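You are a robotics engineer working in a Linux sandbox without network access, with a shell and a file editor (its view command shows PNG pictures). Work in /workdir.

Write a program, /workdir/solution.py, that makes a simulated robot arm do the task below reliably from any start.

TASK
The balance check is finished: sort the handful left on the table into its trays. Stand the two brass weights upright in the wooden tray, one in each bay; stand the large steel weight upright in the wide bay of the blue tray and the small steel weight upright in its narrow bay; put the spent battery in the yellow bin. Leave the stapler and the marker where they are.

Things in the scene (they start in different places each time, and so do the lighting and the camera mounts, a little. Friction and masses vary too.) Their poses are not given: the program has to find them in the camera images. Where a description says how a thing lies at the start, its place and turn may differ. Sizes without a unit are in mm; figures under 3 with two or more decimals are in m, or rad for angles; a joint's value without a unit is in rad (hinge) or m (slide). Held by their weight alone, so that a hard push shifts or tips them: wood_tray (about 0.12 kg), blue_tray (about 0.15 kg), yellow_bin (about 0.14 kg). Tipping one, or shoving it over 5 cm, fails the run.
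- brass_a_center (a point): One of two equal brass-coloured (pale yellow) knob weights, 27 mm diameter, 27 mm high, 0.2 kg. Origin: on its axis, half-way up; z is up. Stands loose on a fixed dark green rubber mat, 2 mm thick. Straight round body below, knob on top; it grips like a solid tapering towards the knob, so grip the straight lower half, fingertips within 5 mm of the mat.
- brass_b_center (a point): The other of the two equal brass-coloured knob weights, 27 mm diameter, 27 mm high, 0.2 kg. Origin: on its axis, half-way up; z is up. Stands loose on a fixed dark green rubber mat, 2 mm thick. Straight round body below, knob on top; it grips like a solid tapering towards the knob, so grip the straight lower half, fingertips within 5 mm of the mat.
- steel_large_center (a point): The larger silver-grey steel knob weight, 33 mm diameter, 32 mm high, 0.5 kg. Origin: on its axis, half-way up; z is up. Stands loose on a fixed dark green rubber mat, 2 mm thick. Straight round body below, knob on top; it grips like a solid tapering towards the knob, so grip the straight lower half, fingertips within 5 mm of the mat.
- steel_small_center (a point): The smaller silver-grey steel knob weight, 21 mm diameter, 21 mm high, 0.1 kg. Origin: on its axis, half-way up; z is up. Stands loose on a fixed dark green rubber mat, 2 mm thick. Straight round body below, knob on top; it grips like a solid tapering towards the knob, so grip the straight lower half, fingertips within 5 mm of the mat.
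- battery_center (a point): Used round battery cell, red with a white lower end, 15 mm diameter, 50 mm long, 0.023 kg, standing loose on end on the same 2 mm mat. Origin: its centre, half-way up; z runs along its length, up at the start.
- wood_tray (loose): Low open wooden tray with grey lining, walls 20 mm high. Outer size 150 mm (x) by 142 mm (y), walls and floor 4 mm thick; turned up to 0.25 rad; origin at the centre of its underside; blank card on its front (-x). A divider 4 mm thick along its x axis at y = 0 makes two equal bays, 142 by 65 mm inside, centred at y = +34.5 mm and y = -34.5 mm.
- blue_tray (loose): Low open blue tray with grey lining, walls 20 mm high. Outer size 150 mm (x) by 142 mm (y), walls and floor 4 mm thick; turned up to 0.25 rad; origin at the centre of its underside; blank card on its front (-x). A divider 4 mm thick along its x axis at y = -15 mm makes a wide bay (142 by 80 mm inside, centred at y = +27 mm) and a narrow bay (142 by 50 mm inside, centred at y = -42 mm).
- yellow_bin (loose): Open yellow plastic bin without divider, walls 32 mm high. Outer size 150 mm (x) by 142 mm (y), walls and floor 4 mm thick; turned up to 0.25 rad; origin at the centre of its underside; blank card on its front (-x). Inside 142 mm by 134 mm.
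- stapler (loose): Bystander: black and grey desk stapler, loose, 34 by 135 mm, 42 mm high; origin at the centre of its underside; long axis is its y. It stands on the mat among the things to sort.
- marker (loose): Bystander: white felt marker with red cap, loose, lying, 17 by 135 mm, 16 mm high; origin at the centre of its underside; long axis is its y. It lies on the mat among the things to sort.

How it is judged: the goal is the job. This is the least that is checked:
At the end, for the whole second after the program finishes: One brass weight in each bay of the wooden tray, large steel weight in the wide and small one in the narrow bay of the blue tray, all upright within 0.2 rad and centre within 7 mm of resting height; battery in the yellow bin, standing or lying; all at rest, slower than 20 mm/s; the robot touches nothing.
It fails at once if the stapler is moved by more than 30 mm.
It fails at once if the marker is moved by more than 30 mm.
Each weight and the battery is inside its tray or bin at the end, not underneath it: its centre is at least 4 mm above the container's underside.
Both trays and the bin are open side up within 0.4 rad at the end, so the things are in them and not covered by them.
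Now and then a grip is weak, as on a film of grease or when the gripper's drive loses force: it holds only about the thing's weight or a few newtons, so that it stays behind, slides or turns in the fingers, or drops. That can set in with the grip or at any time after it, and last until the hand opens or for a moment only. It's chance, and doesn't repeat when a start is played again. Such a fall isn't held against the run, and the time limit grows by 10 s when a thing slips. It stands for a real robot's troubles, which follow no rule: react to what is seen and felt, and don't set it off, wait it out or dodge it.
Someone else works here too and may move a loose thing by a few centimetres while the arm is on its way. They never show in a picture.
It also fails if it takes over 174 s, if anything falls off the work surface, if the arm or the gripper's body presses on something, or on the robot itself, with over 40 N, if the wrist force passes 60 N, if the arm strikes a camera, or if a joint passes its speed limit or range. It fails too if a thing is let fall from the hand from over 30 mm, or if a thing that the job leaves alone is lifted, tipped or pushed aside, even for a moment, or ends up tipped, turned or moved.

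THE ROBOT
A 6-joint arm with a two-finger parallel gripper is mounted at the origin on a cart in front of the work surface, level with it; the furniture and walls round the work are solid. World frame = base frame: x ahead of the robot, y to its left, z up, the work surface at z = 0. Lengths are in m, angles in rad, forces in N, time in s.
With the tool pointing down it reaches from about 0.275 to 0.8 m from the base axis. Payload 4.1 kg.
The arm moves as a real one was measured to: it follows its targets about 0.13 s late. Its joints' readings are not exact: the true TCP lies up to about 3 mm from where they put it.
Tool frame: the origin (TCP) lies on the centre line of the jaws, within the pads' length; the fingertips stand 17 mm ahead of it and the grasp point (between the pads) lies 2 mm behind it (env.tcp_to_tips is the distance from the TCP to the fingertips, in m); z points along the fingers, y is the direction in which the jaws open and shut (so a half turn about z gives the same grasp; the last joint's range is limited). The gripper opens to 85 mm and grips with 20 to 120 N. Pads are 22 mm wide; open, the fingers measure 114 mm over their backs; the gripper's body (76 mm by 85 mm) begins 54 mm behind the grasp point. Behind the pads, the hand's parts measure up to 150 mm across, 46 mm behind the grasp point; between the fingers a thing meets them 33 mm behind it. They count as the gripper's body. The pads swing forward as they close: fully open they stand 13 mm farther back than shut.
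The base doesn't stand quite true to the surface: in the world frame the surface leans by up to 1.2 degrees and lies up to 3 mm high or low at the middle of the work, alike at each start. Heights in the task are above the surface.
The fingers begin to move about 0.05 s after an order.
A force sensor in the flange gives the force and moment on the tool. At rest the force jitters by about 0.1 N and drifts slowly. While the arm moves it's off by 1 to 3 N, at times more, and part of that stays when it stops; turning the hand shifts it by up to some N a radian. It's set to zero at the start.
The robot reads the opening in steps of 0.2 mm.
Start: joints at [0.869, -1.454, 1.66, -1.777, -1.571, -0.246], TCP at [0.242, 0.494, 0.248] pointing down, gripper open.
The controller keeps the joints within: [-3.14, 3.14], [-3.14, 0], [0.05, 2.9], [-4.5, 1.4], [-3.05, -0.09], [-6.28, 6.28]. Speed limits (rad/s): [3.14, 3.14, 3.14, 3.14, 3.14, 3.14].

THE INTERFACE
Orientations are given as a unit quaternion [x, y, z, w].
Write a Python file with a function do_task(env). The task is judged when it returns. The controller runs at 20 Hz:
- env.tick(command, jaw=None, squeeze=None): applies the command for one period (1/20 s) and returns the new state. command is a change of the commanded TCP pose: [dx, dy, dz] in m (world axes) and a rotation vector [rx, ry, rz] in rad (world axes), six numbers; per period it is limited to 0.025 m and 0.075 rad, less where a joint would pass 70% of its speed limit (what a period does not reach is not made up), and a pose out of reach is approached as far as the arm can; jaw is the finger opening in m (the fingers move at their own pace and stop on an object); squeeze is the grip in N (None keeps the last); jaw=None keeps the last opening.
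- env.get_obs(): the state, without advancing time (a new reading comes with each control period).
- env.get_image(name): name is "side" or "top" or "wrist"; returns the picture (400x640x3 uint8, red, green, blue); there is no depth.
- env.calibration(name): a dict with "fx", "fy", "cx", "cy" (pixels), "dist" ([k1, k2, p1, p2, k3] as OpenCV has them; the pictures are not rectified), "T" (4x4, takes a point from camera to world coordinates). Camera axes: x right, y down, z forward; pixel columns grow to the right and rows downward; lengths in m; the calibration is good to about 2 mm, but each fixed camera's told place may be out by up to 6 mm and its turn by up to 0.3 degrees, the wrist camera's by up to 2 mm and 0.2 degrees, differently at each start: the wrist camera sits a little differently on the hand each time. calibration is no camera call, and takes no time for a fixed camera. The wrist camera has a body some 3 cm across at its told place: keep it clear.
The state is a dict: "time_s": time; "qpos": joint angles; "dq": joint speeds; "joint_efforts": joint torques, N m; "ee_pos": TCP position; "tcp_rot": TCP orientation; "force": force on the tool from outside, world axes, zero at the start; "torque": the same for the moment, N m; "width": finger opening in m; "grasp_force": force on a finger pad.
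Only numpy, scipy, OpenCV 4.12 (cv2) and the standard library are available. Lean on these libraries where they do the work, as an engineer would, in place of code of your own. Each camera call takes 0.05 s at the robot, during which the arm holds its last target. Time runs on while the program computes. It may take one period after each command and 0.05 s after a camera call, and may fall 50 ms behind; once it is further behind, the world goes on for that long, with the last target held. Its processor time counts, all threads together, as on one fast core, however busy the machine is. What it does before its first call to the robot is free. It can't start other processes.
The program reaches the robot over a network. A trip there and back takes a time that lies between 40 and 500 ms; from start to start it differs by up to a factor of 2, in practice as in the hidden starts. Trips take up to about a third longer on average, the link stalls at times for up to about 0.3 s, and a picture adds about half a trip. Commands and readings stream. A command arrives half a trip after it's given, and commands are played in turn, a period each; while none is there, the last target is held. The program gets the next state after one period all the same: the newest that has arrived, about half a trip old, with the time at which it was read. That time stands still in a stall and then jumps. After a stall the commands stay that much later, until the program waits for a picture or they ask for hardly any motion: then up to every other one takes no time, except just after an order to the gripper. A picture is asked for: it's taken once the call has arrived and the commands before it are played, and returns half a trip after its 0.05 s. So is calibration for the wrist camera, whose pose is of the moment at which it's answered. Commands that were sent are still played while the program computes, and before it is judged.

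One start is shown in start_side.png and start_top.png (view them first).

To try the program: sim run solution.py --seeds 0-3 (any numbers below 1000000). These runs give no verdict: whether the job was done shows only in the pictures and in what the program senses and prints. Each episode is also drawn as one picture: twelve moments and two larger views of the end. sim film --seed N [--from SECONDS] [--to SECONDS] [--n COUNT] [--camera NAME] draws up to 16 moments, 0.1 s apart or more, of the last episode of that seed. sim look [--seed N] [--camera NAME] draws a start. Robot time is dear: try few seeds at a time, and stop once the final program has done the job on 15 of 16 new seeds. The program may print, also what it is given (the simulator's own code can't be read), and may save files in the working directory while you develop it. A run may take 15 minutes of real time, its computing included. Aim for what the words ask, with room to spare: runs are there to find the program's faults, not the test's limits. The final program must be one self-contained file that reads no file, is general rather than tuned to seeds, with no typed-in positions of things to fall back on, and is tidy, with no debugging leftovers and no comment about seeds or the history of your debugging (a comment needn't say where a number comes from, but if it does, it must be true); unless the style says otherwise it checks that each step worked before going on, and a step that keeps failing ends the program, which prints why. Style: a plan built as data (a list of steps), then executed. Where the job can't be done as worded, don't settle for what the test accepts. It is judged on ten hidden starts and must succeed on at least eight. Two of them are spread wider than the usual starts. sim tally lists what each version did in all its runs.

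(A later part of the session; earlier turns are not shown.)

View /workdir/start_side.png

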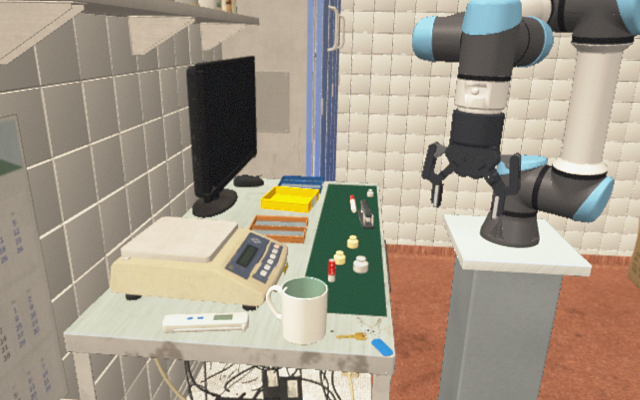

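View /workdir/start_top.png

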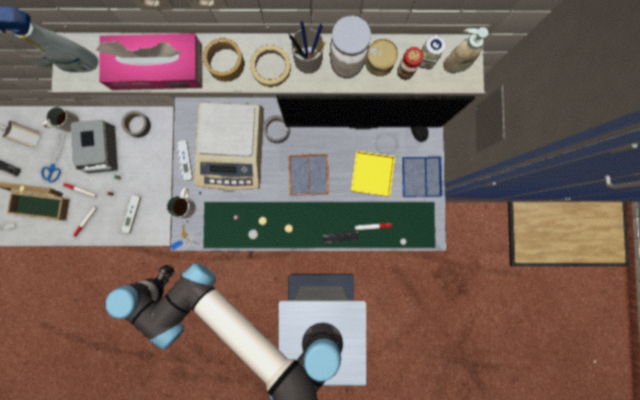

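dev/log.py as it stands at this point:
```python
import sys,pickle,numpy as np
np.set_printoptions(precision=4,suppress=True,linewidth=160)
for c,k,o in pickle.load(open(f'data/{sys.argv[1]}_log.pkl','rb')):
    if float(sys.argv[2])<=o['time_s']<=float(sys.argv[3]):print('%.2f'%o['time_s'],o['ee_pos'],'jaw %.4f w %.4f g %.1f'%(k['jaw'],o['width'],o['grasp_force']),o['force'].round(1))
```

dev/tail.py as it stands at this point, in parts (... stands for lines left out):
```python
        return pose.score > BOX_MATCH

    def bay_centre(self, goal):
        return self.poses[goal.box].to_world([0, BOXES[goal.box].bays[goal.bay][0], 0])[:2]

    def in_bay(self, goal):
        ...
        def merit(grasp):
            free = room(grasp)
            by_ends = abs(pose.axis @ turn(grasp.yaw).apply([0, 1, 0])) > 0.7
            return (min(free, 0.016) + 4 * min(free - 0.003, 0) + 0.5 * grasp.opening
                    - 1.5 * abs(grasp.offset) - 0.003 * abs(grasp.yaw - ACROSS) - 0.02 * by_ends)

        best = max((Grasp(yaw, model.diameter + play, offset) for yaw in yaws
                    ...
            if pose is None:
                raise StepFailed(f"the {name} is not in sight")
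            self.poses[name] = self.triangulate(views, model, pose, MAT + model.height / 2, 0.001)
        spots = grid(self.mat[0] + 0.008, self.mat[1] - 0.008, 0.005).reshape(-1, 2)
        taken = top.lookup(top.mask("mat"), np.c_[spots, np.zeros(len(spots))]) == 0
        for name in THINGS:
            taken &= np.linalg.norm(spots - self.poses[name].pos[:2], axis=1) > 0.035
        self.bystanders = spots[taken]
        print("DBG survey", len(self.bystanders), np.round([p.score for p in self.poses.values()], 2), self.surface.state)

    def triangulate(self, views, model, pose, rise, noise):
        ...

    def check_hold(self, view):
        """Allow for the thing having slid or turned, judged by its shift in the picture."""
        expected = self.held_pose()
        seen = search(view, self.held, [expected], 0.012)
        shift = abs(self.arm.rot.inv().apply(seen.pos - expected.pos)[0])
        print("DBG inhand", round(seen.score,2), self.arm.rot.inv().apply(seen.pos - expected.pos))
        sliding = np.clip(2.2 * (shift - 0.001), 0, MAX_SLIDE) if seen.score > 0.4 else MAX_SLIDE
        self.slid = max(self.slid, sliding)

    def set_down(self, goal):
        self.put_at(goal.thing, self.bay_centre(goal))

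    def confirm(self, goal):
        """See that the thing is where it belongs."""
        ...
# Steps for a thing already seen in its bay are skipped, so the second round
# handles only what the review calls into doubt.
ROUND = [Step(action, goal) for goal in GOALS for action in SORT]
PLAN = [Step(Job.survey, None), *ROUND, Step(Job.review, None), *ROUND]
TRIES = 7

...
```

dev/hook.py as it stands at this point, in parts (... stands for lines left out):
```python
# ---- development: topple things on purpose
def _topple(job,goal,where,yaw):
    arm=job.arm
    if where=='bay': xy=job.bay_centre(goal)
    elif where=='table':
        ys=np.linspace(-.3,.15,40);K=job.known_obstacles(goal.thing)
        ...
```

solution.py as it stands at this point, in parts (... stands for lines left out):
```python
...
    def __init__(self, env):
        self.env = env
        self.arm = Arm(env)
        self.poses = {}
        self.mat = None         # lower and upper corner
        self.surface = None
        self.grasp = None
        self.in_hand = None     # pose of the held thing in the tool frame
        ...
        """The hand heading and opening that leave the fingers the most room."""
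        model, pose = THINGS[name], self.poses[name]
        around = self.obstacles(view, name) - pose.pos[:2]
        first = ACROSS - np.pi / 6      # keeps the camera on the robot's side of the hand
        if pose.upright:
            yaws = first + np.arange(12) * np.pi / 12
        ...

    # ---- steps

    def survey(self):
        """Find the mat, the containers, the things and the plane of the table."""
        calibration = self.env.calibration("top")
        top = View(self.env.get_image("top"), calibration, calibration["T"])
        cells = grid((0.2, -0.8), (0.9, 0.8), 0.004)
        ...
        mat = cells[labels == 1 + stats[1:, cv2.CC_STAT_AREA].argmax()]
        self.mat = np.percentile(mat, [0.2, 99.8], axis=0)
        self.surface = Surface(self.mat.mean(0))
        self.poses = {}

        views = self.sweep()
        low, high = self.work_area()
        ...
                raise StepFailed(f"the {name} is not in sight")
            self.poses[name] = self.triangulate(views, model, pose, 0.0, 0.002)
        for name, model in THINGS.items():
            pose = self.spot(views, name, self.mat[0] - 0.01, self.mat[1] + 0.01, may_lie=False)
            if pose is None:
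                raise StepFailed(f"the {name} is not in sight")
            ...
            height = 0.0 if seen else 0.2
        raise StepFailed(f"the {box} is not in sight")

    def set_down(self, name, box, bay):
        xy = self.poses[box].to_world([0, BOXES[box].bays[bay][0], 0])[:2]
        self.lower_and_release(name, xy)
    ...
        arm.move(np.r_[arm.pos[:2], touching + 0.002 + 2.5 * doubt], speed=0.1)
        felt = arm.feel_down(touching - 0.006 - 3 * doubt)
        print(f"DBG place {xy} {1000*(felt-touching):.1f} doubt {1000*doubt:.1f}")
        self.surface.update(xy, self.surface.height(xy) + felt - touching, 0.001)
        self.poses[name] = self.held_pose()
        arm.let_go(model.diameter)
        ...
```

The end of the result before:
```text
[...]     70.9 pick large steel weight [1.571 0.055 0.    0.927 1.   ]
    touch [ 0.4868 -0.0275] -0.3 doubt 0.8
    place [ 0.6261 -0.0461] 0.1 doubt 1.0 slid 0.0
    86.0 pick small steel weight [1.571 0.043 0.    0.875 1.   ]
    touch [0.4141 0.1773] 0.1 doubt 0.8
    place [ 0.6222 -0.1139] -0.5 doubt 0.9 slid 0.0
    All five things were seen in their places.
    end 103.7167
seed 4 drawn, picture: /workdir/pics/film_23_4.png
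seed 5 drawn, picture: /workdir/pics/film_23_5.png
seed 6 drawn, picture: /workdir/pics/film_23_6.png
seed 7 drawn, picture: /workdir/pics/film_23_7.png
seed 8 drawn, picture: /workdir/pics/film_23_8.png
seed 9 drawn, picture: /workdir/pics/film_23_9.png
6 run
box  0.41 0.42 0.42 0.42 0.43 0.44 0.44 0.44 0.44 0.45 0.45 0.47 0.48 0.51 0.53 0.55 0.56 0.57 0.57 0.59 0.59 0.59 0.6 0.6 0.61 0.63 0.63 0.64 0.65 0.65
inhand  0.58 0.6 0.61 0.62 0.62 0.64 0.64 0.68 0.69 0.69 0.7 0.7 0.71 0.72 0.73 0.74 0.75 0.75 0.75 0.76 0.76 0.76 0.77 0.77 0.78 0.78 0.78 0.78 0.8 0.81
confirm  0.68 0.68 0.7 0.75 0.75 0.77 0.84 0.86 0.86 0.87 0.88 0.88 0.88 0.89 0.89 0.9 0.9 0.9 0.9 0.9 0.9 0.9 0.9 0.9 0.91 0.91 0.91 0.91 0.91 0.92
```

```bash
cd /workdir; python3 dev/log.py 15a5c795 35.5 42.5 | awk 'NR%4==0';echo; python3 dev/log.py 156fba5b 33 42 | awk 'NR%4==0'; python3 - <<'E'
import pickle,glob,cv2,numpy as np
o=[]
for tag,ns in (('173e2145',[7]),('159fa59f',[7]),('1618c195',[7]),('172ca99b',[7]),('15a5c795',[11,15]),('156fba5b',[11,15])):
    for n in ns:
        t,im,*_=pickle.load(open(f'data/{tag}_{n:02d}.pkl','rb'))
        o.append(cv2.resize(im[190:340,245:395,::-1],None,fx=3,fy=3,interpolation=cv2.INTER_CUBIC))
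cv2.imwrite('m.png',np.vstack([np.hstack(o[:4]),np.hstack(o[4:])]))
E
```

View /workdir/m.png

View /workdir/pics/film_23_8.png

```text
35.71 [0.4212 0.2903 0.0183] jaw 0.0296 w 0.0415 g 0.0 [ 1.7 -0.6 -0.3]
35.91 [0.4212 0.2903 0.0183] jaw 0.0000 w 0.0304 g 0.0 [ 1.9 -0.6 -0.3]
36.11 [0.4213 0.2903 0.0185] jaw 0.0000 w 0.0251 g 29.3 [ 1.4 -0.6  3. ]
36.32 [0.4213 0.2903 0.0185] jaw 0.0000 w 0.0251 g 29.3 [ 1.3 -0.8  3.1]
36.48 [0.4212 0.2903 0.0187] jaw 0.0000 w 0.0251 g 29.5 [ 2.1 -0.4 -3.2]
36.71 [0.421  0.2902 0.0407] jaw 0.0000 w 0.0251 g 29.5 [ 1.8 -0.6 -3. ]
36.90 [0.4214 0.2904 0.0698] jaw 0.0000 w 0.0251 g 29.5 [ 1.7 -0.4 -1.1]
37.10 [0.4244 0.2881 0.0779] jaw 0.0000 w 0.0251 g 29.5 [ 0.9 -0.2 -2.1]
37.31 [0.443  0.2753 0.0786] jaw 0.0000 w 0.0251 g 29.5 [ 1.1 -0.4 -2. ]
37.51 [0.474  0.2542 0.0793] jaw 0.0000 w 0.0251 g 29.5 [ 1.  -0.2 -1.8]
37.69 [0.5089 0.2303 0.0801] jaw 0.0000 w 0.0251 g 29.5 [ 1.8  0.6 -2.4]
37.92 [0.5541 0.1992 0.081 ] jaw 0.0000 w 0.0251 g 29.5 [ 1.3 -0.2 -2.3]
38.08 [0.585  0.1779 0.0817] jaw 0.0000 w 0.0251 g 29.5 [ 1.4 -0.9 -1.7]
38.30 [0.6161 0.1564 0.0823] jaw 0.0000 w 0.0251 g 29.5 [ 1.6 -0.7 -1.9]
38.49 [0.6299 0.1467 0.0825] jaw 0.0000 w 0.0251 g 29.5 [ 2.5 -0.9 -2.5]
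38.68 [0.632  0.1453 0.0826] jaw 0.0000 w 0.0251 g 29.5 [ 1.9 -0.3 -2.1]
39.23 [0.6321 0.1453 0.0826] jaw 0.0000 w 0.0251 g 29.5 [ 1.7 -0.3 -2.3]
39.42 [0.633  0.1446 0.0823] jaw 0.0000 w 0.0251 g 29.5 [ 1.6 -0.7 -1.8]
39.61 [0.6333 0.1444 0.0739] jaw 0.0000 w 0.0251 g 29.5 [ 1.4 -0.9 -1.4]
39.80 [0.6334 0.1444 0.0557] jaw 0.0000 w 0.0251 g 29.5 [ 1.2 -0.5 -1.9]
40.02 [0.6332 0.1444 0.0355] jaw 0.0000 w 0.0251 g 29.5 [ 1.9 -0.4 -3.2]
40.21 [0.6332 0.1444 0.0309] jaw 0.0000 w 0.0251 g 29.5 [ 1.8 -0.9 -2. ]
40.42 [0.6333 0.1444 0.03  ] jaw 0.0000 w 0.0251 g 29.5 [ 1.8 -0.4 -2. ]
40.60 [0.6333 0.1444 0.0298] jaw 0.0000 w 0.0251 g 29.5 [ 1.9 -0.7 -2. ]
40.78 [0.6333 0.1444 0.029 ] jaw 0.0000 w 0.0251 g 29.5 [ 2.1 -0.7 -2.2]
41.02 [0.6333 0.1444 0.0284] jaw 0.0000 w 0.0251 g 29.5 [ 1.9 -0.6 -2. ]
41.21 [0.6333 0.1444 0.0279] jaw 0.0000 w 0.0251 g 29.5 [ 1.7 -0.4 -1.8]
41.40 [0.6335 0.1444 0.0276] jaw 0.0000 w 0.0251 g 25.3 [ 0.4 -0.7  3.8]
41.62 [0.6335 0.1444 0.0273] jaw 0.0370 w 0.0252 g 19.4 [ 1.5 -0.5  2.3]
41.80 [0.6334 0.1444 0.0276] jaw 0.0370 w 0.0345 g 0.0 [ 1.4 -0.2  0.1]
41.85 [0.6334 0.1444 0.0276] jaw 0.0370 w 0.0369 g 0.0 [ 1.7 -0.4  0.1]
42.21 [0.6333 0.1444 0.0305] jaw 0.0370 w 0.0371 g 0.0 [ 1.7 -0.3 -1.1]
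42.42 [0.6334 0.1444 0.0546] jaw 0.0490 w 0.0371 g 0.0 [ 1.9 -0.5 -0.4]

33.17 [0.4046 0.2378 0.0133] jaw 0.0490 w 0.0490 g 4.0 [-3.7 -0.9  8.1]
33.38 [0.4047 0.2378 0.0131] jaw 0.0490 w 0.0490 g 8.2 [-8.  -2.1 16.1]
33.58 [0.4045 0.2377 0.0155] jaw 0.0490 w 0.0490 g 0.0 [-0.1  1.  -0.5]
33.74 [0.4045 0.2378 0.0178] jaw 0.0490 w 0.0490 g 0.0 [-0.   0.8  0.1]
33.99 [0.4045 0.2377 0.018 ] jaw 0.0407 w 0.0490 g 0.0 [-0.1  0.7 -0.3]
34.18 [0.4045 0.2378 0.018 ] jaw 0.0296 w 0.0415 g 0.0 [-0.4  0.8 -0.4]
34.37 [0.4045 0.2377 0.018 ] jaw 0.0000 w 0.0319 g 0.0 [-0.1  0.7 -0.3]
34.58 [0.4046 0.2378 0.0182] jaw 0.0000 w 0.0252 g 29.3 [-1.   0.7  2.9]
34.73 [0.4046 0.2378 0.0182] jaw 0.0000 w 0.0252 g 29.3 [-0.5  0.7  2.8]
34.98 [0.4044 0.2377 0.0184] jaw 0.0000 w 0.0260 g 13.5 [ 0.3  1.2 -2.2]
35.18 [0.4043 0.2377 0.0365] jaw 0.0000 w 0.0247 g 32.1 [-0.9  0.6 -2.9]
35.39 [0.4047 0.2378 0.0678] jaw 0.0000 w 0.0247 g 32.1 [-0.1  1.1 -1.6]
35.58 [0.4067 0.2369 0.0774] jaw 0.0000 w 0.0247 g 32.1 [-0.9  0.8 -2.5]
35.77 [0.4226 0.2306 0.0783] jaw 0.0000 w 0.0247 g 32.1 [-1.1  1.4 -2.2]
35.99 [0.4594 0.216  0.0793] jaw 0.0000 w 0.0247 g 32.1 [-1.7  1.1 -1.9]
36.17 [0.4984 0.2005 0.0802] jaw 0.0000 w 0.0247 g 32.1 [-0.3  1.4 -2. ]
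36.39 [0.5479 0.1807 0.0813] jaw 0.0000 w 0.0247 g 32.1 [ 0.3  0.2 -2.2]
36.45 [0.5609 0.1755 0.0816] jaw 0.0000 w 0.0247 g 32.1 [-0.7 -0.2 -2.4]
36.77 [0.6115 0.155  0.0825] jaw 0.0000 w 0.0247 g 32.1 [-1.1  0.9 -2.5]
36.98 [0.6326 0.1467 0.0831] jaw 0.0000 w 0.0247 g 32.1 [ 0.4  0.1 -1.6]
37.17 [0.6428 0.1425 0.0832] jaw 0.0000 w 0.0247 g 32.1 [-0.3  0.5 -2.1]
37.74 [0.6439 0.1421 0.0833] jaw 0.0000 w 0.0247 g 32.1 [-0.3  0.6 -2.2]
37.92 [0.6439 0.1421 0.0833] jaw 0.0000 w 0.0247 g 32.1 [-0.2  0.4 -2.2]
38.14 [0.6446 0.1422 0.0828] jaw 0.0000 w 0.0247 g 32.1 [-0.1  0.6 -2. ]
38.31 [0.6449 0.1422 0.0747] jaw 0.0000 w 0.0247 g 32.1 [ 0.1  0.7 -1. ]
38.51 [0.6448 0.1422 0.0543] jaw 0.0000 w 0.0247 g 32.1 [-0.4  0.1 -1.7]
38.73 [0.6446 0.1422 0.0361] jaw 0.0000 w 0.0247 g 32.1 [-0.2  0.1 -2.9]
38.95 [0.6447 0.1422 0.0337] jaw 0.0000 w 0.0247 g 32.1 [ 0.1  0.6 -1.9]
39.14 [0.6447 0.1422 0.0337] jaw 0.0000 w 0.0247 g 32.1 [ 0.2  0.7 -2. ]
39.34 [0.6447 0.1422 0.0329] jaw 0.0000 w 0.0247 g 32.1 [ 0.4  0.4 -2.1]
39.55 [0.6447 0.1422 0.0325] jaw 0.0000 w 0.0247 g 32.1 [-0.1  0.5 -2. ]
39.74 [0.6447 0.1422 0.0319] jaw 0.0000 w 0.0247 g 32.1 [ 0.1  0.3 -2. ]
39.92 [0.6447 0.1422 0.0314] jaw 0.0000 w 0.0247 g 32.1 [-0.1  0.4 -2.1]
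40.14 [0.6447 0.1422 0.0308] jaw 0.0000 w 0.0247 g 32.1 [-0.3  0.3 -2. ]
40.33 [0.6448 0.1422 0.0304] jaw 0.0000 w 0.0247 g 32.5 [-1.2  0.2  1.9]
40.54 [0.6451 0.1422 0.0303] jaw 0.0321 w 0.0247 g 32.9 [-1.9  0.3  6.5]
40.75 [0.6449 0.1422 0.0304] jaw 0.0370 w 0.0310 g 0.0 [ 0.   0.3 -0.1]
40.94 [0.6449 0.1422 0.0304] jaw 0.0370 w 0.0371 g 0.0 [-0.1  0.2 -0.2]
41.14 [0.6447 0.1422 0.0319] jaw 0.0370 w 0.0371 g 0.0 [ 0.2  0.2 -0.5]
41.35 [0.6448 0.1422 0.0515] jaw 0.0490 w 0.0371 g 0.0 [-0.2  0.5 -1.6]
41.54 [0.6451 0.1422 0.0756] jaw 0.0490 w 0.0371 g 0.0 [0.2 0.9 0.4]
41.69 [0.645  0.1422 0.0815] jaw 0.0490 w 0.0489 g 0.0 [ 0.3  0.1 -0.5]
```

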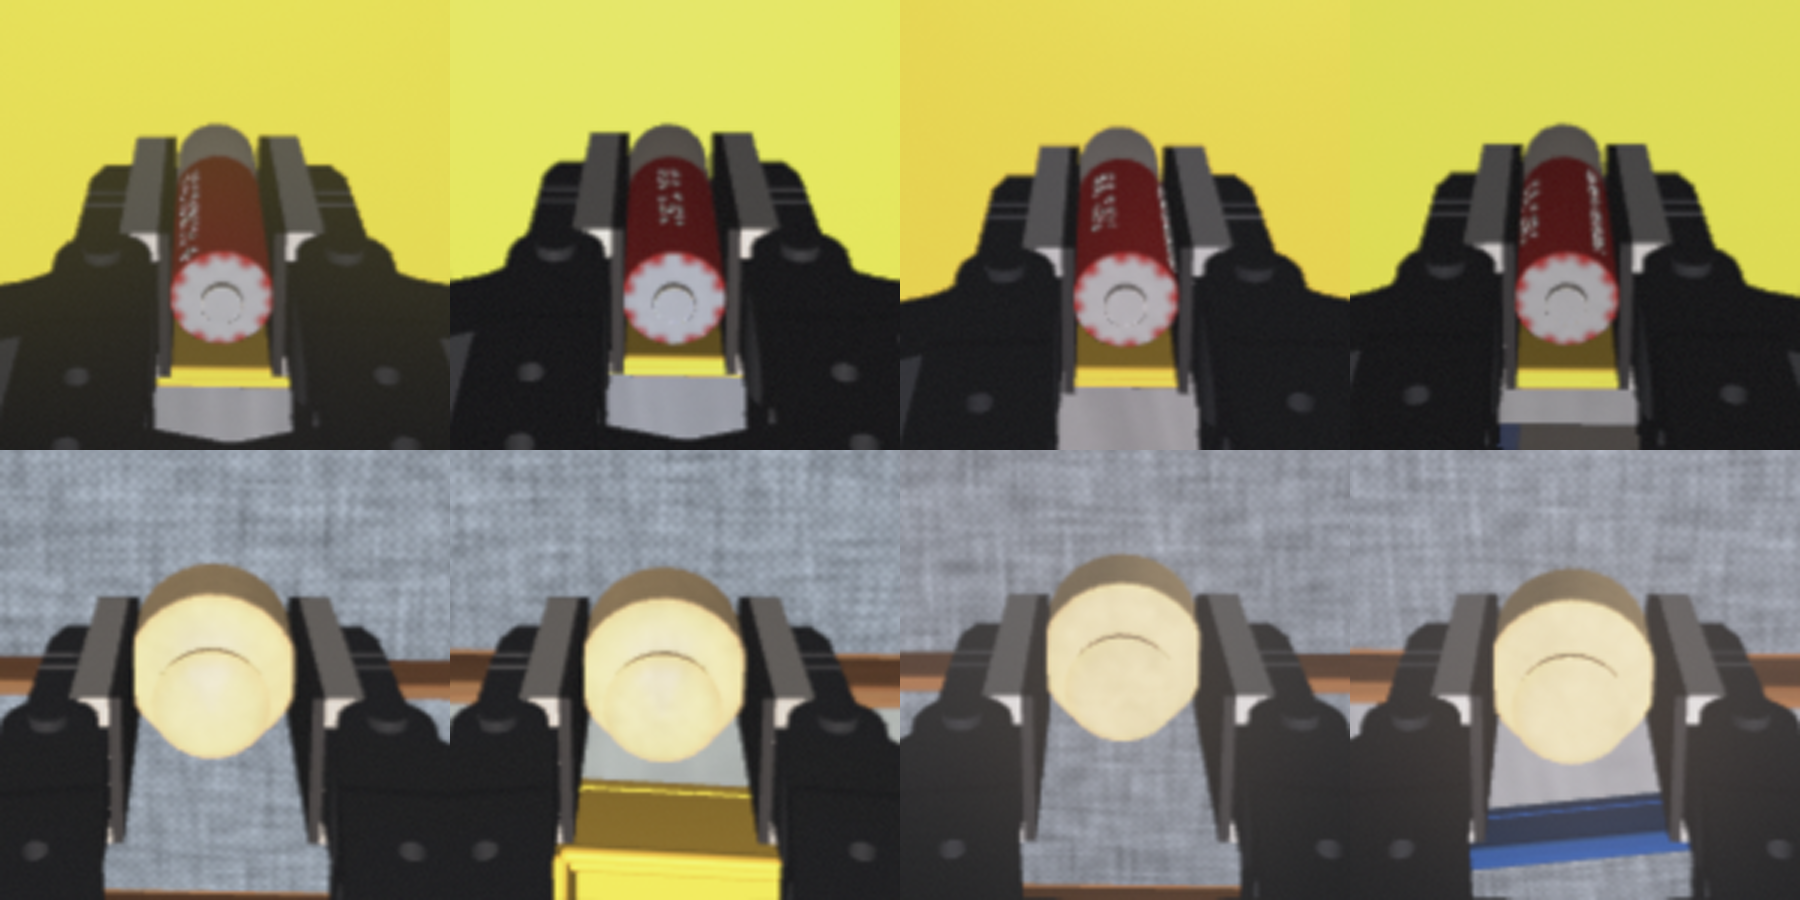

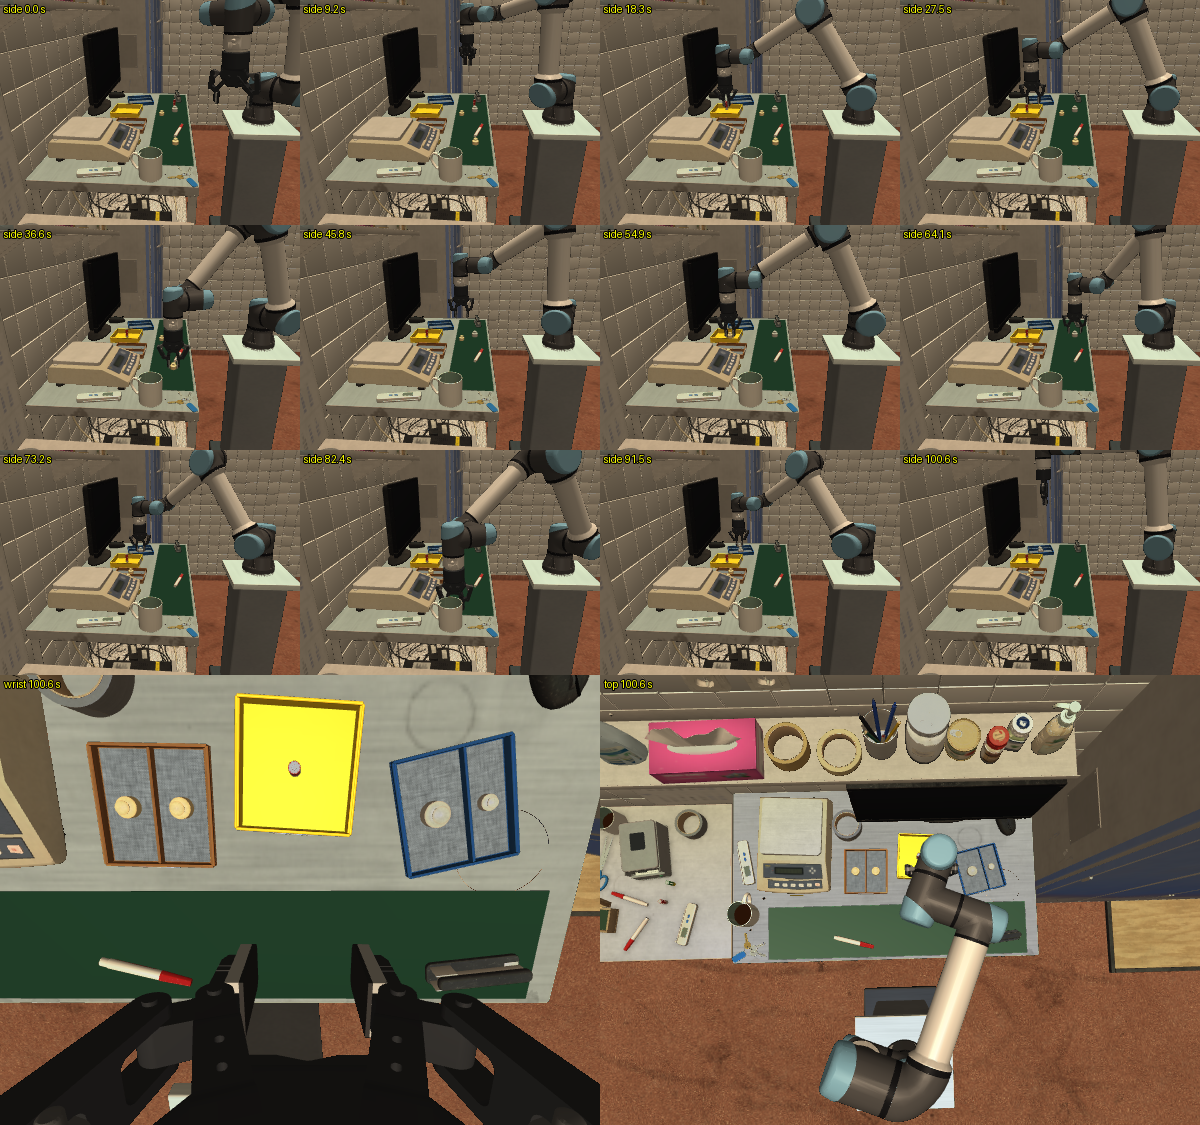

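```bash
cd /workdir; python3 - <<'E'
s=open('dev/tail.py').read()
def rep(a,b,new):
    global s
    i=s.index(a);j=s.index(b,i);s=s[:i]+new+s[j:]
rep("        expected = self.held_pose()","    def set_down",'''        expected = self.held_pose()
        near, best = (search(view, self.held, [expected], reach) for reach in (0.0008, 0.012))
        if best.score < 0.45:
            self.slid = MAX_SLIDE
        elif best.score > near.score + 0.1:
            shift = np.linalg.norm(best.pos - expected.pos)
            self.slid = max(self.slid, min(2.2 * shift, MAX_SLIDE))     # seen at a slant
        print("DBG inhand", round(near.score, 2), round(best.score, 2), self.slid)

''')
s=s.replace("felt - touching, 0.001)","felt - touching, 0.0015)")
s=s.replace('''        return self.poses[goal.box].to_world([0, BOXES[goal.box].bays[goal.bay][0], 0])[:2]''','''        """Where the thing goes: a little in front of the middle, away from the monitor."""
        return self.poses[goal.box].to_world([-0.012, BOXES[goal.box].bays[goal.bay][0], 0])[:2]''').replace("bay_centre","destination")
s=s.replace('''            return (min(free, 0.016) + 4 * min(free - 0.003, 0) + 0.5 * grasp.opening
''','''            span = np.hypot(0.04 * np.sin(grasp.yaw), (grasp.opening / 2 + 0.04) * np.cos(grasp.yaw))
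            overhang = max(span - to_mat_end - 0.025, 0)    # tall things stand beyond the ends
            return (min(free, 0.016) + 4 * min(free - 0.003, 0) + 0.5 * grasp.opening - overhang
''').replace('''        first = ACROSS - np''','''        to_mat_end = np.abs(self.mat[:, 1] - pose.pos[1]).min()
        first = ACROSS - np''')
s=s.replace('''    def survey(self):
        """Find the mat, the containers, the things and the plane of the table."""
''','''    def find_mat(self):
        """Find the mat, and which places on it are taken, with the top camera."""
''')
s=s.replace('''        self.poses = {}

        views = self.sweep()''','''        spots = grid(self.mat[0] + 0.008, self.mat[1] - 0.008, 0.005).reshape(-1, 2)
        self.bystanders = spots[top.lookup(top.mask("mat"), np.c_[spots, np.zeros(len(spots))]) == 0]

    def survey(self):
        """Find the containers, the things and the plane of the table with the wrist camera."""
        self.poses = {}
        views = self.sweep()''')
rep("        spots = grid(self.mat[0] + 0.008, self.mat[1] - 0.008, 0.005).reshape(-1, 2)\n        taken",'        print("DBG survey','''        for name in THINGS:
            apart = np.linalg.norm(self.bystanders - self.poses[name].pos[:2], axis=1)
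            self.bystanders = self.bystanders[apart > 0.035]
''')
s=s.replace("self.mat[0] - 0.01, self.mat[1] + 0.01","self.mat[0] - 0.02, self.mat[1] + 0.02")
s=s.replace("PLAN = [Step(Job.survey, None),","PLAN = [Step(Job.find_mat, None), Step(Job.survey, None),")
open('dev/tail.py','w').write(s)
E
sed -i 's/bay_centre/destination/; s/PLAN\[:\]=\[/PLAN[:]=[Step(Job.find_mat,None),/' dev/hook.py
cat dev/head.py dev/tail.py > dev/full.py; grep -v '"DBG' dev/full.py > solution.py
cat > dev/t8.py <<'E'
import sys,pickle,glob;sys.path.insert(0,'dev')
from full import *
for tag in sorted({f[5:13] for f in glob.glob('data/*_02.pkl')}):
    V=[View(*pickle.load(open(f'data/{tag}_{n:02d}.pkl','rb'))[1:]) for n in (2,3,4)]
    P=grid((.56,-.46),(.76,.48),.1).reshape(-1,2);o=''
    for n,m in BOXES.items():
        R=[max((search(v,m,[Pose(np.r_[xy,0],turn(a)) for a in np.linspace(-.36,.36,9)],.05) for v in V),key=lambda p:p.score) for xy in P]
        b=max(R,key=lambda p:p.score);s=max((p for p in R if np.linalg.norm(p.pos-b.pos)>.03),key=lambda p:p.score)
        o+='| %.2f %s  %.2f %s '%(b.score,b.pos[:2].round(2),s.score,s.pos[:2].round(2))
    print(tag,o)
E
python3 dev/t8.py; sed -n '330,900p' solution.py
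```

```text
156fba5b | 0.53 [0.64 0.11]  0.26 [ 0.62 -0.03] | 0.60 [ 0.62 -0.07]  0.36 [ 0.66 -0.08] | 0.54 [ 0.63 -0.29]  0.32 [ 0.66 -0.28] 
159fa59f | 0.40 [ 0.65 -0.16]  0.27 [ 0.67 -0.08] | 0.49 [ 0.62 -0.36]  0.31 [ 0.66 -0.37] | 0.46 [0.64 0.06]  0.14 [0.63 0.03] 
15a5c795 | 0.56 [0.63 0.11]  0.34 [0.67 0.11] | 0.58 [ 0.63 -0.27]  0.33 [ 0.66 -0.26] | 0.41 [ 0.68 -0.07]  0.28 [ 0.64 -0.07] 
1618c195 | 0.82 [ 0.6  -0.37]  0.28 [ 0.66 -0.37] | 0.41 [ 0.65 -0.13]  0.30 [ 0.63 -0.08] | 0.51 [0.63 0.06]  0.31 [0.66 0.06] 
16473376 | 0.72 [ 0.6  -0.37]  0.24 [ 0.6  -0.24] | 0.70 [0.62 0.12]  0.36 [0.61 0.04] | 0.92 [ 0.6 -0.1]  0.26 [ 0.6  -0.17] 
172ca99b | 0.43 [ 0.66 -0.15]  0.31 [ 0.66 -0.23] | 0.52 [0.65 0.02]  0.27 [0.65 0.08] | 0.45 [ 0.63 -0.35]  0.36 [ 0.66 -0.35] 
17313d2b | 0.42 [ 0.67 -0.09]  0.21 [ 0.65 -0.22] | 0.62 [ 0.62 -0.33]  0.39 [ 0.61 -0.28] | 0.63 [0.63 0.11]  0.35 [0.66 0.11] 
173e2145 | 0.84 [ 0.61 -0.28]  0.42 [ 0.61 -0.35] | 0.54 [0.63 0.12]  0.27 [0.68 0.12] | 0.43 [ 0.68 -0.08]  0.30 [ 0.64 -0.07] 
    return best


def refine(views, model, pose, free_height=False):
    """Fit position and heading (and height, if asked) to the edges near the outline."""
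    steps = np.arange(-3, 3.01, 0.25)
    stiffness = np.array([0, 0, 30 if free_height else 1e5, 1.0])

    def moved(delta):
        return replace(pose, pos=pose.pos + delta[:3], rot=turn(delta[3]) * pose.rot)

    for _ in range(3):
        matches = []
        for view in views:
            points, pixels, normals = view.outline(model, pose)
            probes = pixels[:, None] + normals[:, None] * steps[:, None]
            layer = np.broadcast_to(direction_index(normals)[:, None], probes.shape[:2])
            strength = map_coordinates(view.edges(model), [layer, probes[..., 1], probes[..., 0]],
                                       order=1, output=float) * np.exp(-steps ** 2 / 30)
            peak = strength.max(1, keepdims=True)
            weight = np.maximum(strength - 0.6 * peak, 0) + 1e-9
            targets = pixels + normals * (weight @ steps / weight.sum(1))[:, None]
            found = peak[:, 0] > 100
            matches.append((view, pose.to_local(points[found]), targets[found], normals[found]))

        def misfit(delta):
            trial = moved(delta)
            return np.concatenate([delta * stiffness] + [
                np.sum((view.project(trial.to_world(local)) - targets) * normals, axis=1)
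                for view, local, targets, normals in matches])

        pose = moved(least_squares(misfit, np.zeros(4), x_scale=[1e-3, 1e-3, 1e-3, 0.05],
                                   loss="soft_l1", f_scale=0.5, max_nfev=6).x)
    return pose


def grid(low, high, step):
    """Centres of square cells covering a rectangle, as an array (nx, ny, 2)."""
    axes = [np.linspace(a, b, 2 * max(1, int(np.ceil((b - a) / step - 1e-6))) + 1)[1::2]
            for a, b in zip(low, high)]
    return np.stack(np.meshgrid(*axes, indexing="ij"), axis=-1)


def distance_to_rectangle(points, half_sides):
    """Distance of points from a rectangle about the origin; negative inside it."""
    beyond = np.abs(points) - half_sides
    return np.hypot(*np.maximum(beyond, 0).T) + np.minimum(beyond.max(1), 0)


class Surface:
    """Kalman estimate of the table's plane and of the wrist camera's height bias."""

    UNEVEN = 0.0007         # joint errors make the felt table depart from a plane

    def __init__(self, middle):
        self.middle = middle
        self.state = np.zeros(4)        # height, slope in x, slope in y, camera bias
        self.covariance = np.diag(np.square([0.004, 0.02, 0.02, 0.002]))

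    def row(self, xy, seen):
        return np.r_[1, xy[:2] - self.middle, seen]

    def height(self, xy, seen=False):
        """Height of the table as the arm feels it, or as the camera sees it."""
        return self.row(xy, seen) @ self.state

    def doubt(self, xy):
        row = self.row(xy, False)
        return np.sqrt(row @ self.covariance @ row + self.UNEVEN ** 2)

    def update(self, xy, height, noise=0.0, seen=False):
        row = self.row(xy, seen)
        spread = row @ self.covariance @ row + self.UNEVEN ** 2 + noise ** 2
        surprise = height - row @ self.state
        if surprise ** 2 < 9 * spread:
            gain = self.covariance @ row / spread
            self.state = self.state + gain * surprise
            self.covariance = self.covariance - np.outer(gain, row @ self.covariance)


# ------------------------------------------------------------------------ arm

PERIOD = 0.05
SPEED = 0.35                # peak speeds; together they keep every joint
TURN_RATE = 1.1             # under the controller's rate limit
CARRY_SPEED = 0.25
BUMP = 15.0                 # change of wrist force that stops a move
TOUCH = 3.0                 # change of wrist force that means contact
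LEAD = 0.0009               # the arm is stiff: lead of the command when feeling for contact
SQUEEZE = 30.0
FINGER = 0.0145             # thickness of a finger
HALF_PAD = 0.011
ACROSS = np.pi / 2          # hand heading with the jaws opening along x


def hand(yaw, lean=0.0):
    """Hand pointing down with its camera towards `yaw`, leant towards the camera's side."""
    return turn(yaw) * Rotation.from_rotvec([0, lean, 0]) * Rotation.from_rotvec([np.pi, 0, 0])


class Arm:
    """Smooth, guarded moves of the TCP, the jaws, and pictures from the wrist."""

    def __init__(self, env):
        self.env = env
        self.state = env.get_obs()
        self.pos = np.array(self.state["ee_pos"])
        self.rot = Rotation.from_quat(self.state["tcp_rot"])
        self.angles = np.array([heading(self.rot.apply([1, 0, 0])), 0.0])   # yaw and lean
        self.jaw = self.state["width"]
        self.held_width = None
        self.calibration = env.calibration("wrist")
        self.mount = np.linalg.inv(self.measured_frame()) @ self.calibration["T"]
        self.gains = None

    def measured_frame(self):
        frame = np.eye(4)
        frame[:3, :3] = Rotation.from_quat(self.state["tcp_rot"]).as_matrix()
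        frame[:3, 3] = self.state["ee_pos"]
        return frame

    def tips(self, width):
        """Distance from the TCP to the fingertips, which swing back as the jaws open."""
        link, offset = 0.0568, 0.0055
        return self.env.tcp_to_tips - (np.sqrt(link ** 2 - offset ** 2)
                                       - np.sqrt(link ** 2 - (width / 2 - offset) ** 2))

    def tick(self, shift=np.zeros(3)):
        """One period: shift the TCP, turn the hand to `angles`, and watch the grip."""
        rot = hand(*self.angles)
        spin = (rot * self.rot.inv()).as_rotvec()
        self.pos, self.rot = self.pos + shift, rot
        self.state = self.env.tick(np.r_[shift, spin], jaw=self.jaw, squeeze=SQUEEZE)
        if self.held_width and abs(self.state["width"] - self.held_width) > 0.002:
            self.held_width = None
            raise StepFailed("it slipped in the fingers")

    def move(self, pos, angles=None, speed=SPEED, guarded=True):
        """Go in a straight line; back off and fail on meeting resistance."""
        shift = np.asarray(pos) - self.pos
        swing = np.zeros(2) if angles is None else np.asarray(angles) - self.angles
        distance = np.linalg.norm(shift)
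        seconds = max(1.5 * distance / speed, 1.5 * np.linalg.norm(swing) / TURN_RATE,
                      np.sqrt(4 * distance))
        phase = np.linspace(0, 1, int(seconds / PERIOD) + 2)
        forces = deque([self.state["force"]], maxlen=20)
        start = self.pos
        for share in np.diff(phase ** 2 * (3 - 2 * phase)):
            self.angles = self.angles + swing * share
            self.tick(shift * share)
            forces.append(self.state["force"])
            if guarded and np.linalg.norm(forces[-1] - forces[0]) > BUMP:
                back = start - self.pos
                self.move(self.pos + back * 0.03 / max(np.linalg.norm(back), 0.03), guarded=False)
                raise StepFailed("the hand met resistance")

    def settle(self):
        """Wait until the readings show the arm at rest on its target."""
        for _ in range(50):
            measured = Rotation.from_quat(self.state["tcp_rot"])
            if (np.linalg.norm(self.state["ee_pos"] - self.pos) < 0.0015
                    and (measured * self.rot.inv()).magnitude() < 0.01
                    and np.abs(self.state["dq"]).max() < 0.008):
                return
            self.tick()
        self.pos, self.rot = np.array(self.state["ee_pos"]), measured
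        raise StepFailed("the arm did not reach its target")

    def rise(self, height):
        if self.pos[2] < height - 0.001:
            self.move(np.r_[self.pos[:2], height], guarded=False)

    def feel_down(self, highest, lowest):
        """Go down to `highest`, then creep on until something pushes back.

        Returns the TCP's height at contact, or None if nothing was felt by `lowest`.
        """
        aloft = self.state["force"][2]
        self.move(np.r_[self.pos[:2], highest], speed=0.12)
        self.settle()
        free = min(self.state["force"][2], aloft + TOUCH)
        sag = np.clip(self.pos[2] - self.state["ee_pos"][2], 0, 0.0006)
        for _ in range(500):
            height = self.state["ee_pos"][2]
            if self.state["force"][2] - free > TOUCH:
                self.tick(UP * (height - self.pos[2]))
                return height
            if height < lowest:
                return None
            self.tick(-UP * np.clip(self.pos[2] - sag - height + LEAD, 0, 0.0003))
        raise StepFailed("the arm does not go down")

    def ease_jaw(self, width):
        """Bring the jaw order to `width` slowly enough not to flick a thing over."""
        for self.jaw in np.linspace(self.jaw, width, int(abs(width - self.jaw) / 0.003) + 2)[1:]:
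            self.tick()

    def steady_width(self, below):
        """Wait for the closing jaws to come to rest under a width; return their opening."""
        widths = {}
        for _ in range(50):
            self.tick()
            widths[self.state["time_s"]] = self.state["width"]
            last = list(widths.values())[-4:]
            if len(last) == 4 and np.ptp(last) < 0.0003 and last[-1] < below:
                break
        return self.state["width"]

    def grip(self, width):
        """Close on a thing of a known width; let go again unless the grip is sound."""
        self.settle()
        self.ease_jaw(width - 0.003)
        self.jaw = 0.0
        closed, force = self.steady_width(width + 0.002), self.state["grasp_force"]
        if not -0.004 < closed - width < 0.002 or force < 0.5 * SQUEEZE:
            self.let_go(width)
            raise StepFailed(f"the jaws closed to {closed * 1000:.0f} mm with {force:.0f} N")
        self.held_width = closed

    def let_go(self, width):
        self.held_width = None
        self.jaw = self.state["width"]
        self.ease_jaw(width + 0.010)
        for _ in range(40):
            if self.state["width"] > width + 0.005:
                return
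            self.tick()
        raise StepFailed("the jaws did not open")

    def look(self):
        self.settle()
        image = self.env.get_image("wrist")
        self.tick()
        view = View(image, self.calibration, self.measured_frame() @ self.mount, self.gains)
        self.gains = view.gains
        return view


# ------------------------------------------------------------------------ job

MATCH = 0.57                # outline score from which a thing counts as seen
SURE = 0.76                 # score from which no other pose need be tried
BOX_MATCH = 0.22            # containers are seen only in part from close by
CLEAR = 0.062               # height over the table that clears every loose thing
LOOK_HEIGHT = 0.14
SURVEY_HEIGHT = 0.33
NUDGE = 0.06                # how far a loose thing may be from where it was last seen
LEANS = {1: 0.6, -1: -0.85}     # towards and away from the camera; the swing rights a weight
MAX_SLIDE = 0.018           # how far a thing can slide down and still be held
LATE = 160.0                # no time is left for the closing review

Goal = namedtuple("Goal", "thing box bay")
Grasp = namedtuple("Grasp", "yaw opening offset")      # offset: along the pads' width


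class Job:
    """What is known of the scene, and the steps the plan is made of."""

    def __init__(self, env):
        self.env = env
        self.arm = Arm(env)
        self.poses = {}
        self.mat = None         # lower and upper corner
        self.bystanders = None  # places on the mat taken by things that stay
        self.surface = None
        self.grasp = None
        self.held = None        # model of the thing in the hand
        self.in_hand = None     # its pose in the tool frame
        self.slid = 0.0         # how much lower than that it may hang
        self.done = set()

    # ---- knowledge of the scene

    def box_at(self, xy, margin=0.0):
        for name in BOXES:
            local = self.poses[name].to_local(np.r_[xy[:2], 0]) if name in self.poses else None
            if local is not None and np.all(np.abs(local[:2]) < HALF_BOX + margin):
                return name
        return None

    def layer(self, xy):
        """Thickness of what lies on the table at a place: a container's floor or the mat."""
        if self.box_at(xy):
            return WALL
        return MAT if np.all((self.mat[0] < xy[:2]) & (xy[:2] < self.mat[1])) else 0.0

    def resting(self, model, xy, rot):
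        """Pose of a thing standing or lying at a place, as the camera would see it."""
        rise = -np.min(model.cloud @ rot.as_matrix()[2])
        return Pose(np.r_[xy[:2], self.surface.height(xy, seen=True) + self.layer(xy) + rise], rot)

    def others(self, name):
        return [(THINGS[n], self.poses[n]) for n in THINGS if n != name and n in self.poses]

    def spot(self, views, name, low, high, may_lie=True):
        """Best match for a thing within a rectangle of the table, or None."""
        model = THINGS[name]
        cell = 0.03 if views[0].eye[2] < 0.35 else 0.05
        places = [self.resting(model, xy, turn(0)) for xy in grid(low, high, cell).reshape(-1, 2)]

        def best_of(guesses):
            return max(((search(view, model, guesses, cell / 2, self.others(name)), view)
                        for view in views), key=lambda match: match[0].score)

        pose, view = best_of(places)
        if may_lie and pose.score < SURE:
            turns = [lying(yaw, dip) for yaw in np.arange(16) * np.pi / 8 for dip in model.dips]
            sinks = [self.resting(model, low, rot).pos - self.resting(model, low, turn(0)).pos
                     for rot in turns]
            fallen = best_of([Pose(place.pos + sink, rot)
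                              for place in places for rot, sink in zip(turns, sinks)])
            pose, view = max((pose, view), fallen, key=lambda match: match[0].score)
        if pose.score < 0.7 * MATCH:
            return None
        rots = [pose.rot] if pose.upright else [turn(a) * pose.rot for a in np.linspace(-0.2, 0.2, 5)]
        pose = search(view, model, [self.resting(model, pose.pos, rot) for rot in rots], 0.004,
                      self.others(name))
        return refine([view], model, pose) if pose.score > MATCH else None

    def spot_near(self, view, name, reach, may_lie=True):
        centre = self.poses[name].pos[:2]
        return self.spot([view], name, centre - reach, centre + reach, may_lie)

    def track_box(self, view, name):
        """Update a container's pose from a picture; say whether it was seen."""
        last, model = self.poses[name], BOXES[name]
        pos = np.r_[last.pos[:2], self.surface.height(last.pos, seen=True)]
        shifts = grid((-NUDGE, -NUDGE), (NUDGE, NUDGE), 0.04).reshape(-1, 2)
        pose = search(view, model, [Pose(pos + np.r_[shift, 0], turn(a) * last.rot)
                                    for shift in shifts for a in np.linspace(-0.3, 0.3, 13)], 0.02)
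        if pose.score > BOX_MATCH:
            self.poses[name] = refine([view], model, pose)
        return pose.score > BOX_MATCH

    def destination(self, goal):
        """Where the thing goes: a little in front of the middle, away from the monitor."""
        return self.poses[goal.box].to_world([-0.012, BOXES[goal.box].bays[goal.bay][0], 0])[:2]

    def in_bay(self, goal):
        pose = self.poses[goal.thing]
        x, y, _ = self.poses[goal.box].to_local(pose.pos)
        centre, width = BOXES[goal.box].bays[goal.bay]
        return (abs(x) < HALF_BOX[0] - WALL and abs(y - centre) < width / 2 - 0.004
                and (pose.upright or THINGS[goal.thing] is BATTERY))

    def known_obstacles(self, name):
        return np.vstack([self.poses[box].to_world(model.walls) for box, model in BOXES.items()]
                         + [pose.to_world(model.cloud) for model, pose in self.others(name)])[:, :2]

    def free_place(self, name, side):
        """A place on the mat with room for the hand leant towards +y (side 1) or -y (side -1)."""
        around = np.vstack([self.bystanders, self.known_obstacles(name)[::4]])
        # The leaning wrist reaches far out, so it stays over the middle of the mat.
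        zones = grid(self.mat[0] + [0.035, 0.2], self.mat[1] - [0.05, 0.2], 0.02).reshape(-1, 2)
        room = np.array([distance_to_rectangle(around - zone, (0.055, 0.06)).min() for zone in zones])
        merit = np.minimum(room, 0.04) - 0.03 * np.linalg.norm(zones - self.arm.pos[:2], axis=1)
        if room[merit.argmax()] < 0:
            raise StepFailed("there is no free place on the mat")
        return zones[merit.argmax()] - [0, side * 0.035]

    def obstacles(self, view, name):
        """Places near a thing where the fingers must not come down."""
        model, pose = THINGS[name], self.poses[name]
        free = view.mask("mat") | view.mask("grey") & ~view.mat_area
        own = cv2.fillConvexPoly(np.zeros_like(free), view.silhouette(model, pose), 255)
        busy = ~(free | cv2.dilate(own, square(7)))
        fingertips = self.arm.pos + self.arm.rot.apply([HALF_PAD, 0, self.env.tcp_to_tips])
        busy[int(view.project(fingertips)[1]) - 5:] = 0
        busy = cv2.morphologyEx(busy, cv2.MORPH_OPEN, square(5))

        xy = grid(pose.pos[:2] - 0.07, pose.pos[:2] + 0.07, 0.002).reshape(-1, 2)
        points = np.c_[xy, np.full(len(xy), self.surface.height(pose.pos, seen=True) + MAT)]
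        keep = (view.lookup(busy, points) > 0) & (xy[:, 0] > self.mat[0][0])
        box = self.box_at(pose.pos)
        if box:
            keep &= np.any(np.abs(self.poses[box].to_local(points)[:, :2]) > HALF_BOX + 0.01, axis=1)
        return np.vstack([xy[keep], self.known_obstacles(name)])

    def choose_grasp(self, view, name):
        """The hand heading and opening that leave the fingers the most room."""
        model, pose = THINGS[name], self.poses[name]
        around = self.obstacles(view, name) - pose.pos[:2]
        to_mat_end = np.abs(self.mat[:, 1] - pose.pos[1]).min()
        first = ACROSS - np.pi / 6      # keeps the camera on the robot's side of the hand
        if pose.upright:
            yaws = first + np.arange(12) * np.pi / 12
        else:
            # A weight is as long as it is thick, so it can be gripped by its ends too.
            turns = [0] if model is BATTERY else [0, np.pi / 2]
            yaws = [first + (heading(pose.axis) + a - first) % np.pi for a in turns]

        def room(grasp):
            local = around @ turn(grasp.yaw).as_matrix()[:2, :2] - [grasp.offset, 0]
            return distance_to_rectangle(local, (HALF_PAD, grasp.opening / 2 + FINGER)).min()

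        def merit(grasp):
            free = room(grasp)
            by_ends = abs(pose.axis @ turn(grasp.yaw).apply([0, 1, 0])) > 0.7
            span = np.hypot(0.04 * np.sin(grasp.yaw), (grasp.opening / 2 + 0.04) * np.cos(grasp.yaw))
            overhang = max(span - to_mat_end - 0.025, 0)    # tall things stand beyond the ends
            return (min(free, 0.016) + 4 * min(free - 0.003, 0) + 0.5 * grasp.opening - overhang
                    - 1.5 * abs(grasp.offset) - 0.003 * abs(grasp.yaw - ACROSS) - 0.02 * by_ends)

        best = max((Grasp(yaw, model.diameter + play, offset) for yaw in yaws
                    for play in (0.022, 0.010) for offset in (0, -0.003, 0.003, -0.006, 0.006)), key=merit)
        if room(best) < 0:
            raise StepFailed("there is no room for the fingers")
        return best

    # ---- moves

    def held_pose(self):
        arm = self.arm
        return Pose(arm.pos + arm.rot.apply(self.in_hand.pos), arm.rot * self.in_hand.rot)

    def hanging(self):
        """How far under the TCP the lowest point of the fingers or of their load is."""
        arm = self.arm
        lean = abs(arm.angles[1])
        tips = arm.tips(self.held.diameter if self.held else 0.0)
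        fingers = tips * np.cos(lean) + HALF_PAD * np.sin(lean)
        if self.held is None:
            return fingers
        return max(fingers, arm.pos[2] - self.held_pose().to_world(self.held.cloud)[:, 2].min())

    def travel_height(self, xy):
        """TCP height at which the fingers, and what they hold, clear the loose things."""
        return self.surface.height(xy) + CLEAR + self.hanging() + self.slid

    def travel(self, xy, yaw, height=0.0, lean=0.0):
        self.arm.rise(self.travel_height(self.arm.pos))
        self.arm.move(np.r_[xy[:2], max(height, self.travel_height(xy))], (yaw, lean),
                      CARRY_SPEED if self.held else SPEED)

    def take_hold(self, model, pose):
        """Grip a thing that is known to be at `pose`."""
        arm = self.arm
        arm.grip(model.diameter)
        felt_pos = pose.pos + UP * (self.surface.height(pose.pos) - self.surface.height(pose.pos, seen=True))
        self.held, self.slid = model, 0.0
        self.in_hand = Pose(arm.rot.inv().apply(felt_pos - arm.pos), arm.rot.inv() * pose.rot)

    def put_at(self, name, xy):
        """Lower the held thing onto a place just below until it bears, let go and rise."""
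        arm, model = self.arm, self.held
        arm.move(arm.pos + np.r_[xy - self.held_pose().pos[:2], 0])
        touching = self.surface.height(xy) + self.layer(xy) + self.hanging()
        doubt = self.surface.doubt(xy)
        felt = arm.feel_down(touching + self.slid + 0.0015 + 2.5 * doubt, touching - 0.001 - 2.5 * doubt)
        if felt is not None and model is not BATTERY and self.slid < 0.002 and not arm.angles[1]:
            self.surface.update(xy, self.surface.height(xy) + felt - touching, 0.0015)
        self.poses[name] = self.held_pose()
        self.held, self.slid = None, 0.0
        arm.let_go(model.diameter)
        arm.rise(self.travel_height(xy))

    def look_from(self, xy, yaw, height=0.0):
        self.travel(xy, yaw, height)
        return self.arm.look()

    def sweep(self):
        """Pictures of the whole work area, taken from along the mat."""
        self.arm.jaw = 0.085
        (front, right), (_, left) = self.mat
        stops = np.linspace(left - 0.15, right + 0.15, 3)
        if self.arm.pos[1] < stops[1]:
            stops = stops[::-1]
        return [self.look_from(np.array([front + 0.14, y]), 0.0, SURVEY_HEIGHT) for y in stops]

    def work_area(self):
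        """The mat and the strip behind it on which the containers stand."""
        return self.mat[0] - [0.01, 0.04], self.mat[1] + [0.24, 0.04]

    # ---- steps

    def find_mat(self):
        """Find the mat, and which places on it are taken, with the top camera."""
        calibration = self.env.calibration("top")
        top = View(self.env.get_image("top"), calibration, calibration["T"])
        cells = grid((0.2, -0.8), (0.9, 0.8), 0.004)
        green = top.lookup(top.mask("mat"), np.dstack([cells, np.zeros(cells.shape[:2])]))
        green = cv2.morphologyEx(green, cv2.MORPH_OPEN, square(3))
        count, labels, stats, _ = cv2.connectedComponentsWithStats(green)
        if count < 2:
            raise StepFailed("the mat is not in sight")
        mat = cells[labels == 1 + stats[1:, cv2.CC_STAT_AREA].argmax()]
        self.mat = np.percentile(mat, [0.2, 99.8], axis=0)
        self.surface = Surface(self.mat.mean(0))
        spots = grid(self.mat[0] + 0.008, self.mat[1] - 0.008, 0.005).reshape(-1, 2)
        self.bystanders = spots[top.lookup(top.mask("mat"), np.c_[spots, np.zeros(len(spots))]) == 0]

    def survey(self):
        """Find the containers, the things and the plane of the table with the wrist camera."""
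        self.poses = {}
        views = self.sweep()
        low, high = self.work_area()
        places = grid((self.mat[1][0] + 0.04, low[1]), high, 0.1).reshape(-1, 2)
        guesses = [Pose(np.r_[xy, 0], turn(a)) for xy in places for a in np.linspace(-0.36, 0.36, 9)]
        for name, model in BOXES.items():
            matches = [search(view, model, guesses, 0.05) for view in views]
            pose = max(matches, key=lambda match: match.score)
            if pose.score < BOX_MATCH:
                raise StepFailed(f"the {name} is not in sight")
            self.poses[name] = self.triangulate(views, model, pose, 0.0, 0.002)
        for name, model in THINGS.items():
            pose = self.spot(views, name, self.mat[0] - 0.02, self.mat[1] + 0.02, may_lie=False)
            if pose is None:
                raise StepFailed(f"the {name} is not in sight")
            self.poses[name] = self.triangulate(views, model, pose, MAT + model.height / 2, 0.001)
        for name in THINGS:
            apart = np.linalg.norm(self.bystanders - self.poses[name].pos[:2], axis=1)
            self.bystanders = self.bystanders[apart > 0.035]

    def triangulate(self, views, model, pose, rise, noise):
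        """Fix a pose from all pictures that show it, and learn the table's height there."""
        matches = [(view, search(view, model, [pose], 0.015)) for view in views]
        matches = [(view, match) for view, match in matches if match.score > 0.6 * pose.score]
        if len(matches) < 2:
            return pose

        def off_rays(pos):
            return np.concatenate([view.project(pos) - view.project(match.pos) for view, match in matches])

        pose = replace(pose, pos=least_squares(off_rays, pose.pos).x)
        pose = refine([view for view, _ in matches], model, pose, free_height=True)
        self.surface.update(pose.pos, pose.pos[2] - rise, noise, seen=True)
        return pose

    def locate(self, name):
        """Look at the thing where it was last seen, else everywhere; return the picture."""
        for last_chance in (False, True):
            self.arm.jaw = THINGS[name].diameter + 0.022
            view = self.look_from(self.poses[name].pos[:2] - [0, 0.025], ACROSS, LOOK_HEIGHT)
            box = self.box_at(self.poses[name].pos, margin=0.02)
            if box:
                self.track_box(view, box)
            pose = self.spot_near(view, name, NUDGE)
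            if pose:
                self.poses[name] = pose
                return view
            if not last_chance:
                self.poses[name] = self.spot(self.sweep(), name, *self.work_area()) or self.poses[name]
        raise StepFailed("it is not in sight")

    def find(self, goal):
        """Locate the thing and, unless it is in its bay already, choose a grasp."""
        view = self.locate(goal.thing)
        if self.in_bay(goal):
            self.done.add(goal)
            return
        self.grasp = self.choose_grasp(view, goal.thing)
        if not self.poses[goal.thing].upright and THINGS[goal.thing] is not BATTERY:
            raise Toppled("it lies on its side")

    def pick(self, goal):
        """Take a last look from right above, go down around the thing and grip it."""
        arm, model, grasp = self.arm, THINGS[goal.thing], self.grasp
        arm.jaw = grasp.opening
        planned = self.poses[goal.thing]
        aside = turn(grasp.yaw).apply([grasp.offset, 0, 0])
        view = self.look_from(planned.pos + aside, grasp.yaw)
        pose = self.spot_near(view, goal.thing, 0.015, may_lie=not planned.upright)
        if pose is None or np.linalg.norm((pose.pos - planned.pos)[:2]) > 0.006:
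            raise StepFailed("it has moved")
        self.poses[goal.thing] = pose

        xy = (pose.pos + aside)[:2]
        arm.move(np.r_[xy, arm.pos[2]])
        ground = self.surface.height(xy) + self.layer(pose.pos)
        doubt = self.surface.doubt(xy)
        tips = model.tips if pose.upright else 0.002
```

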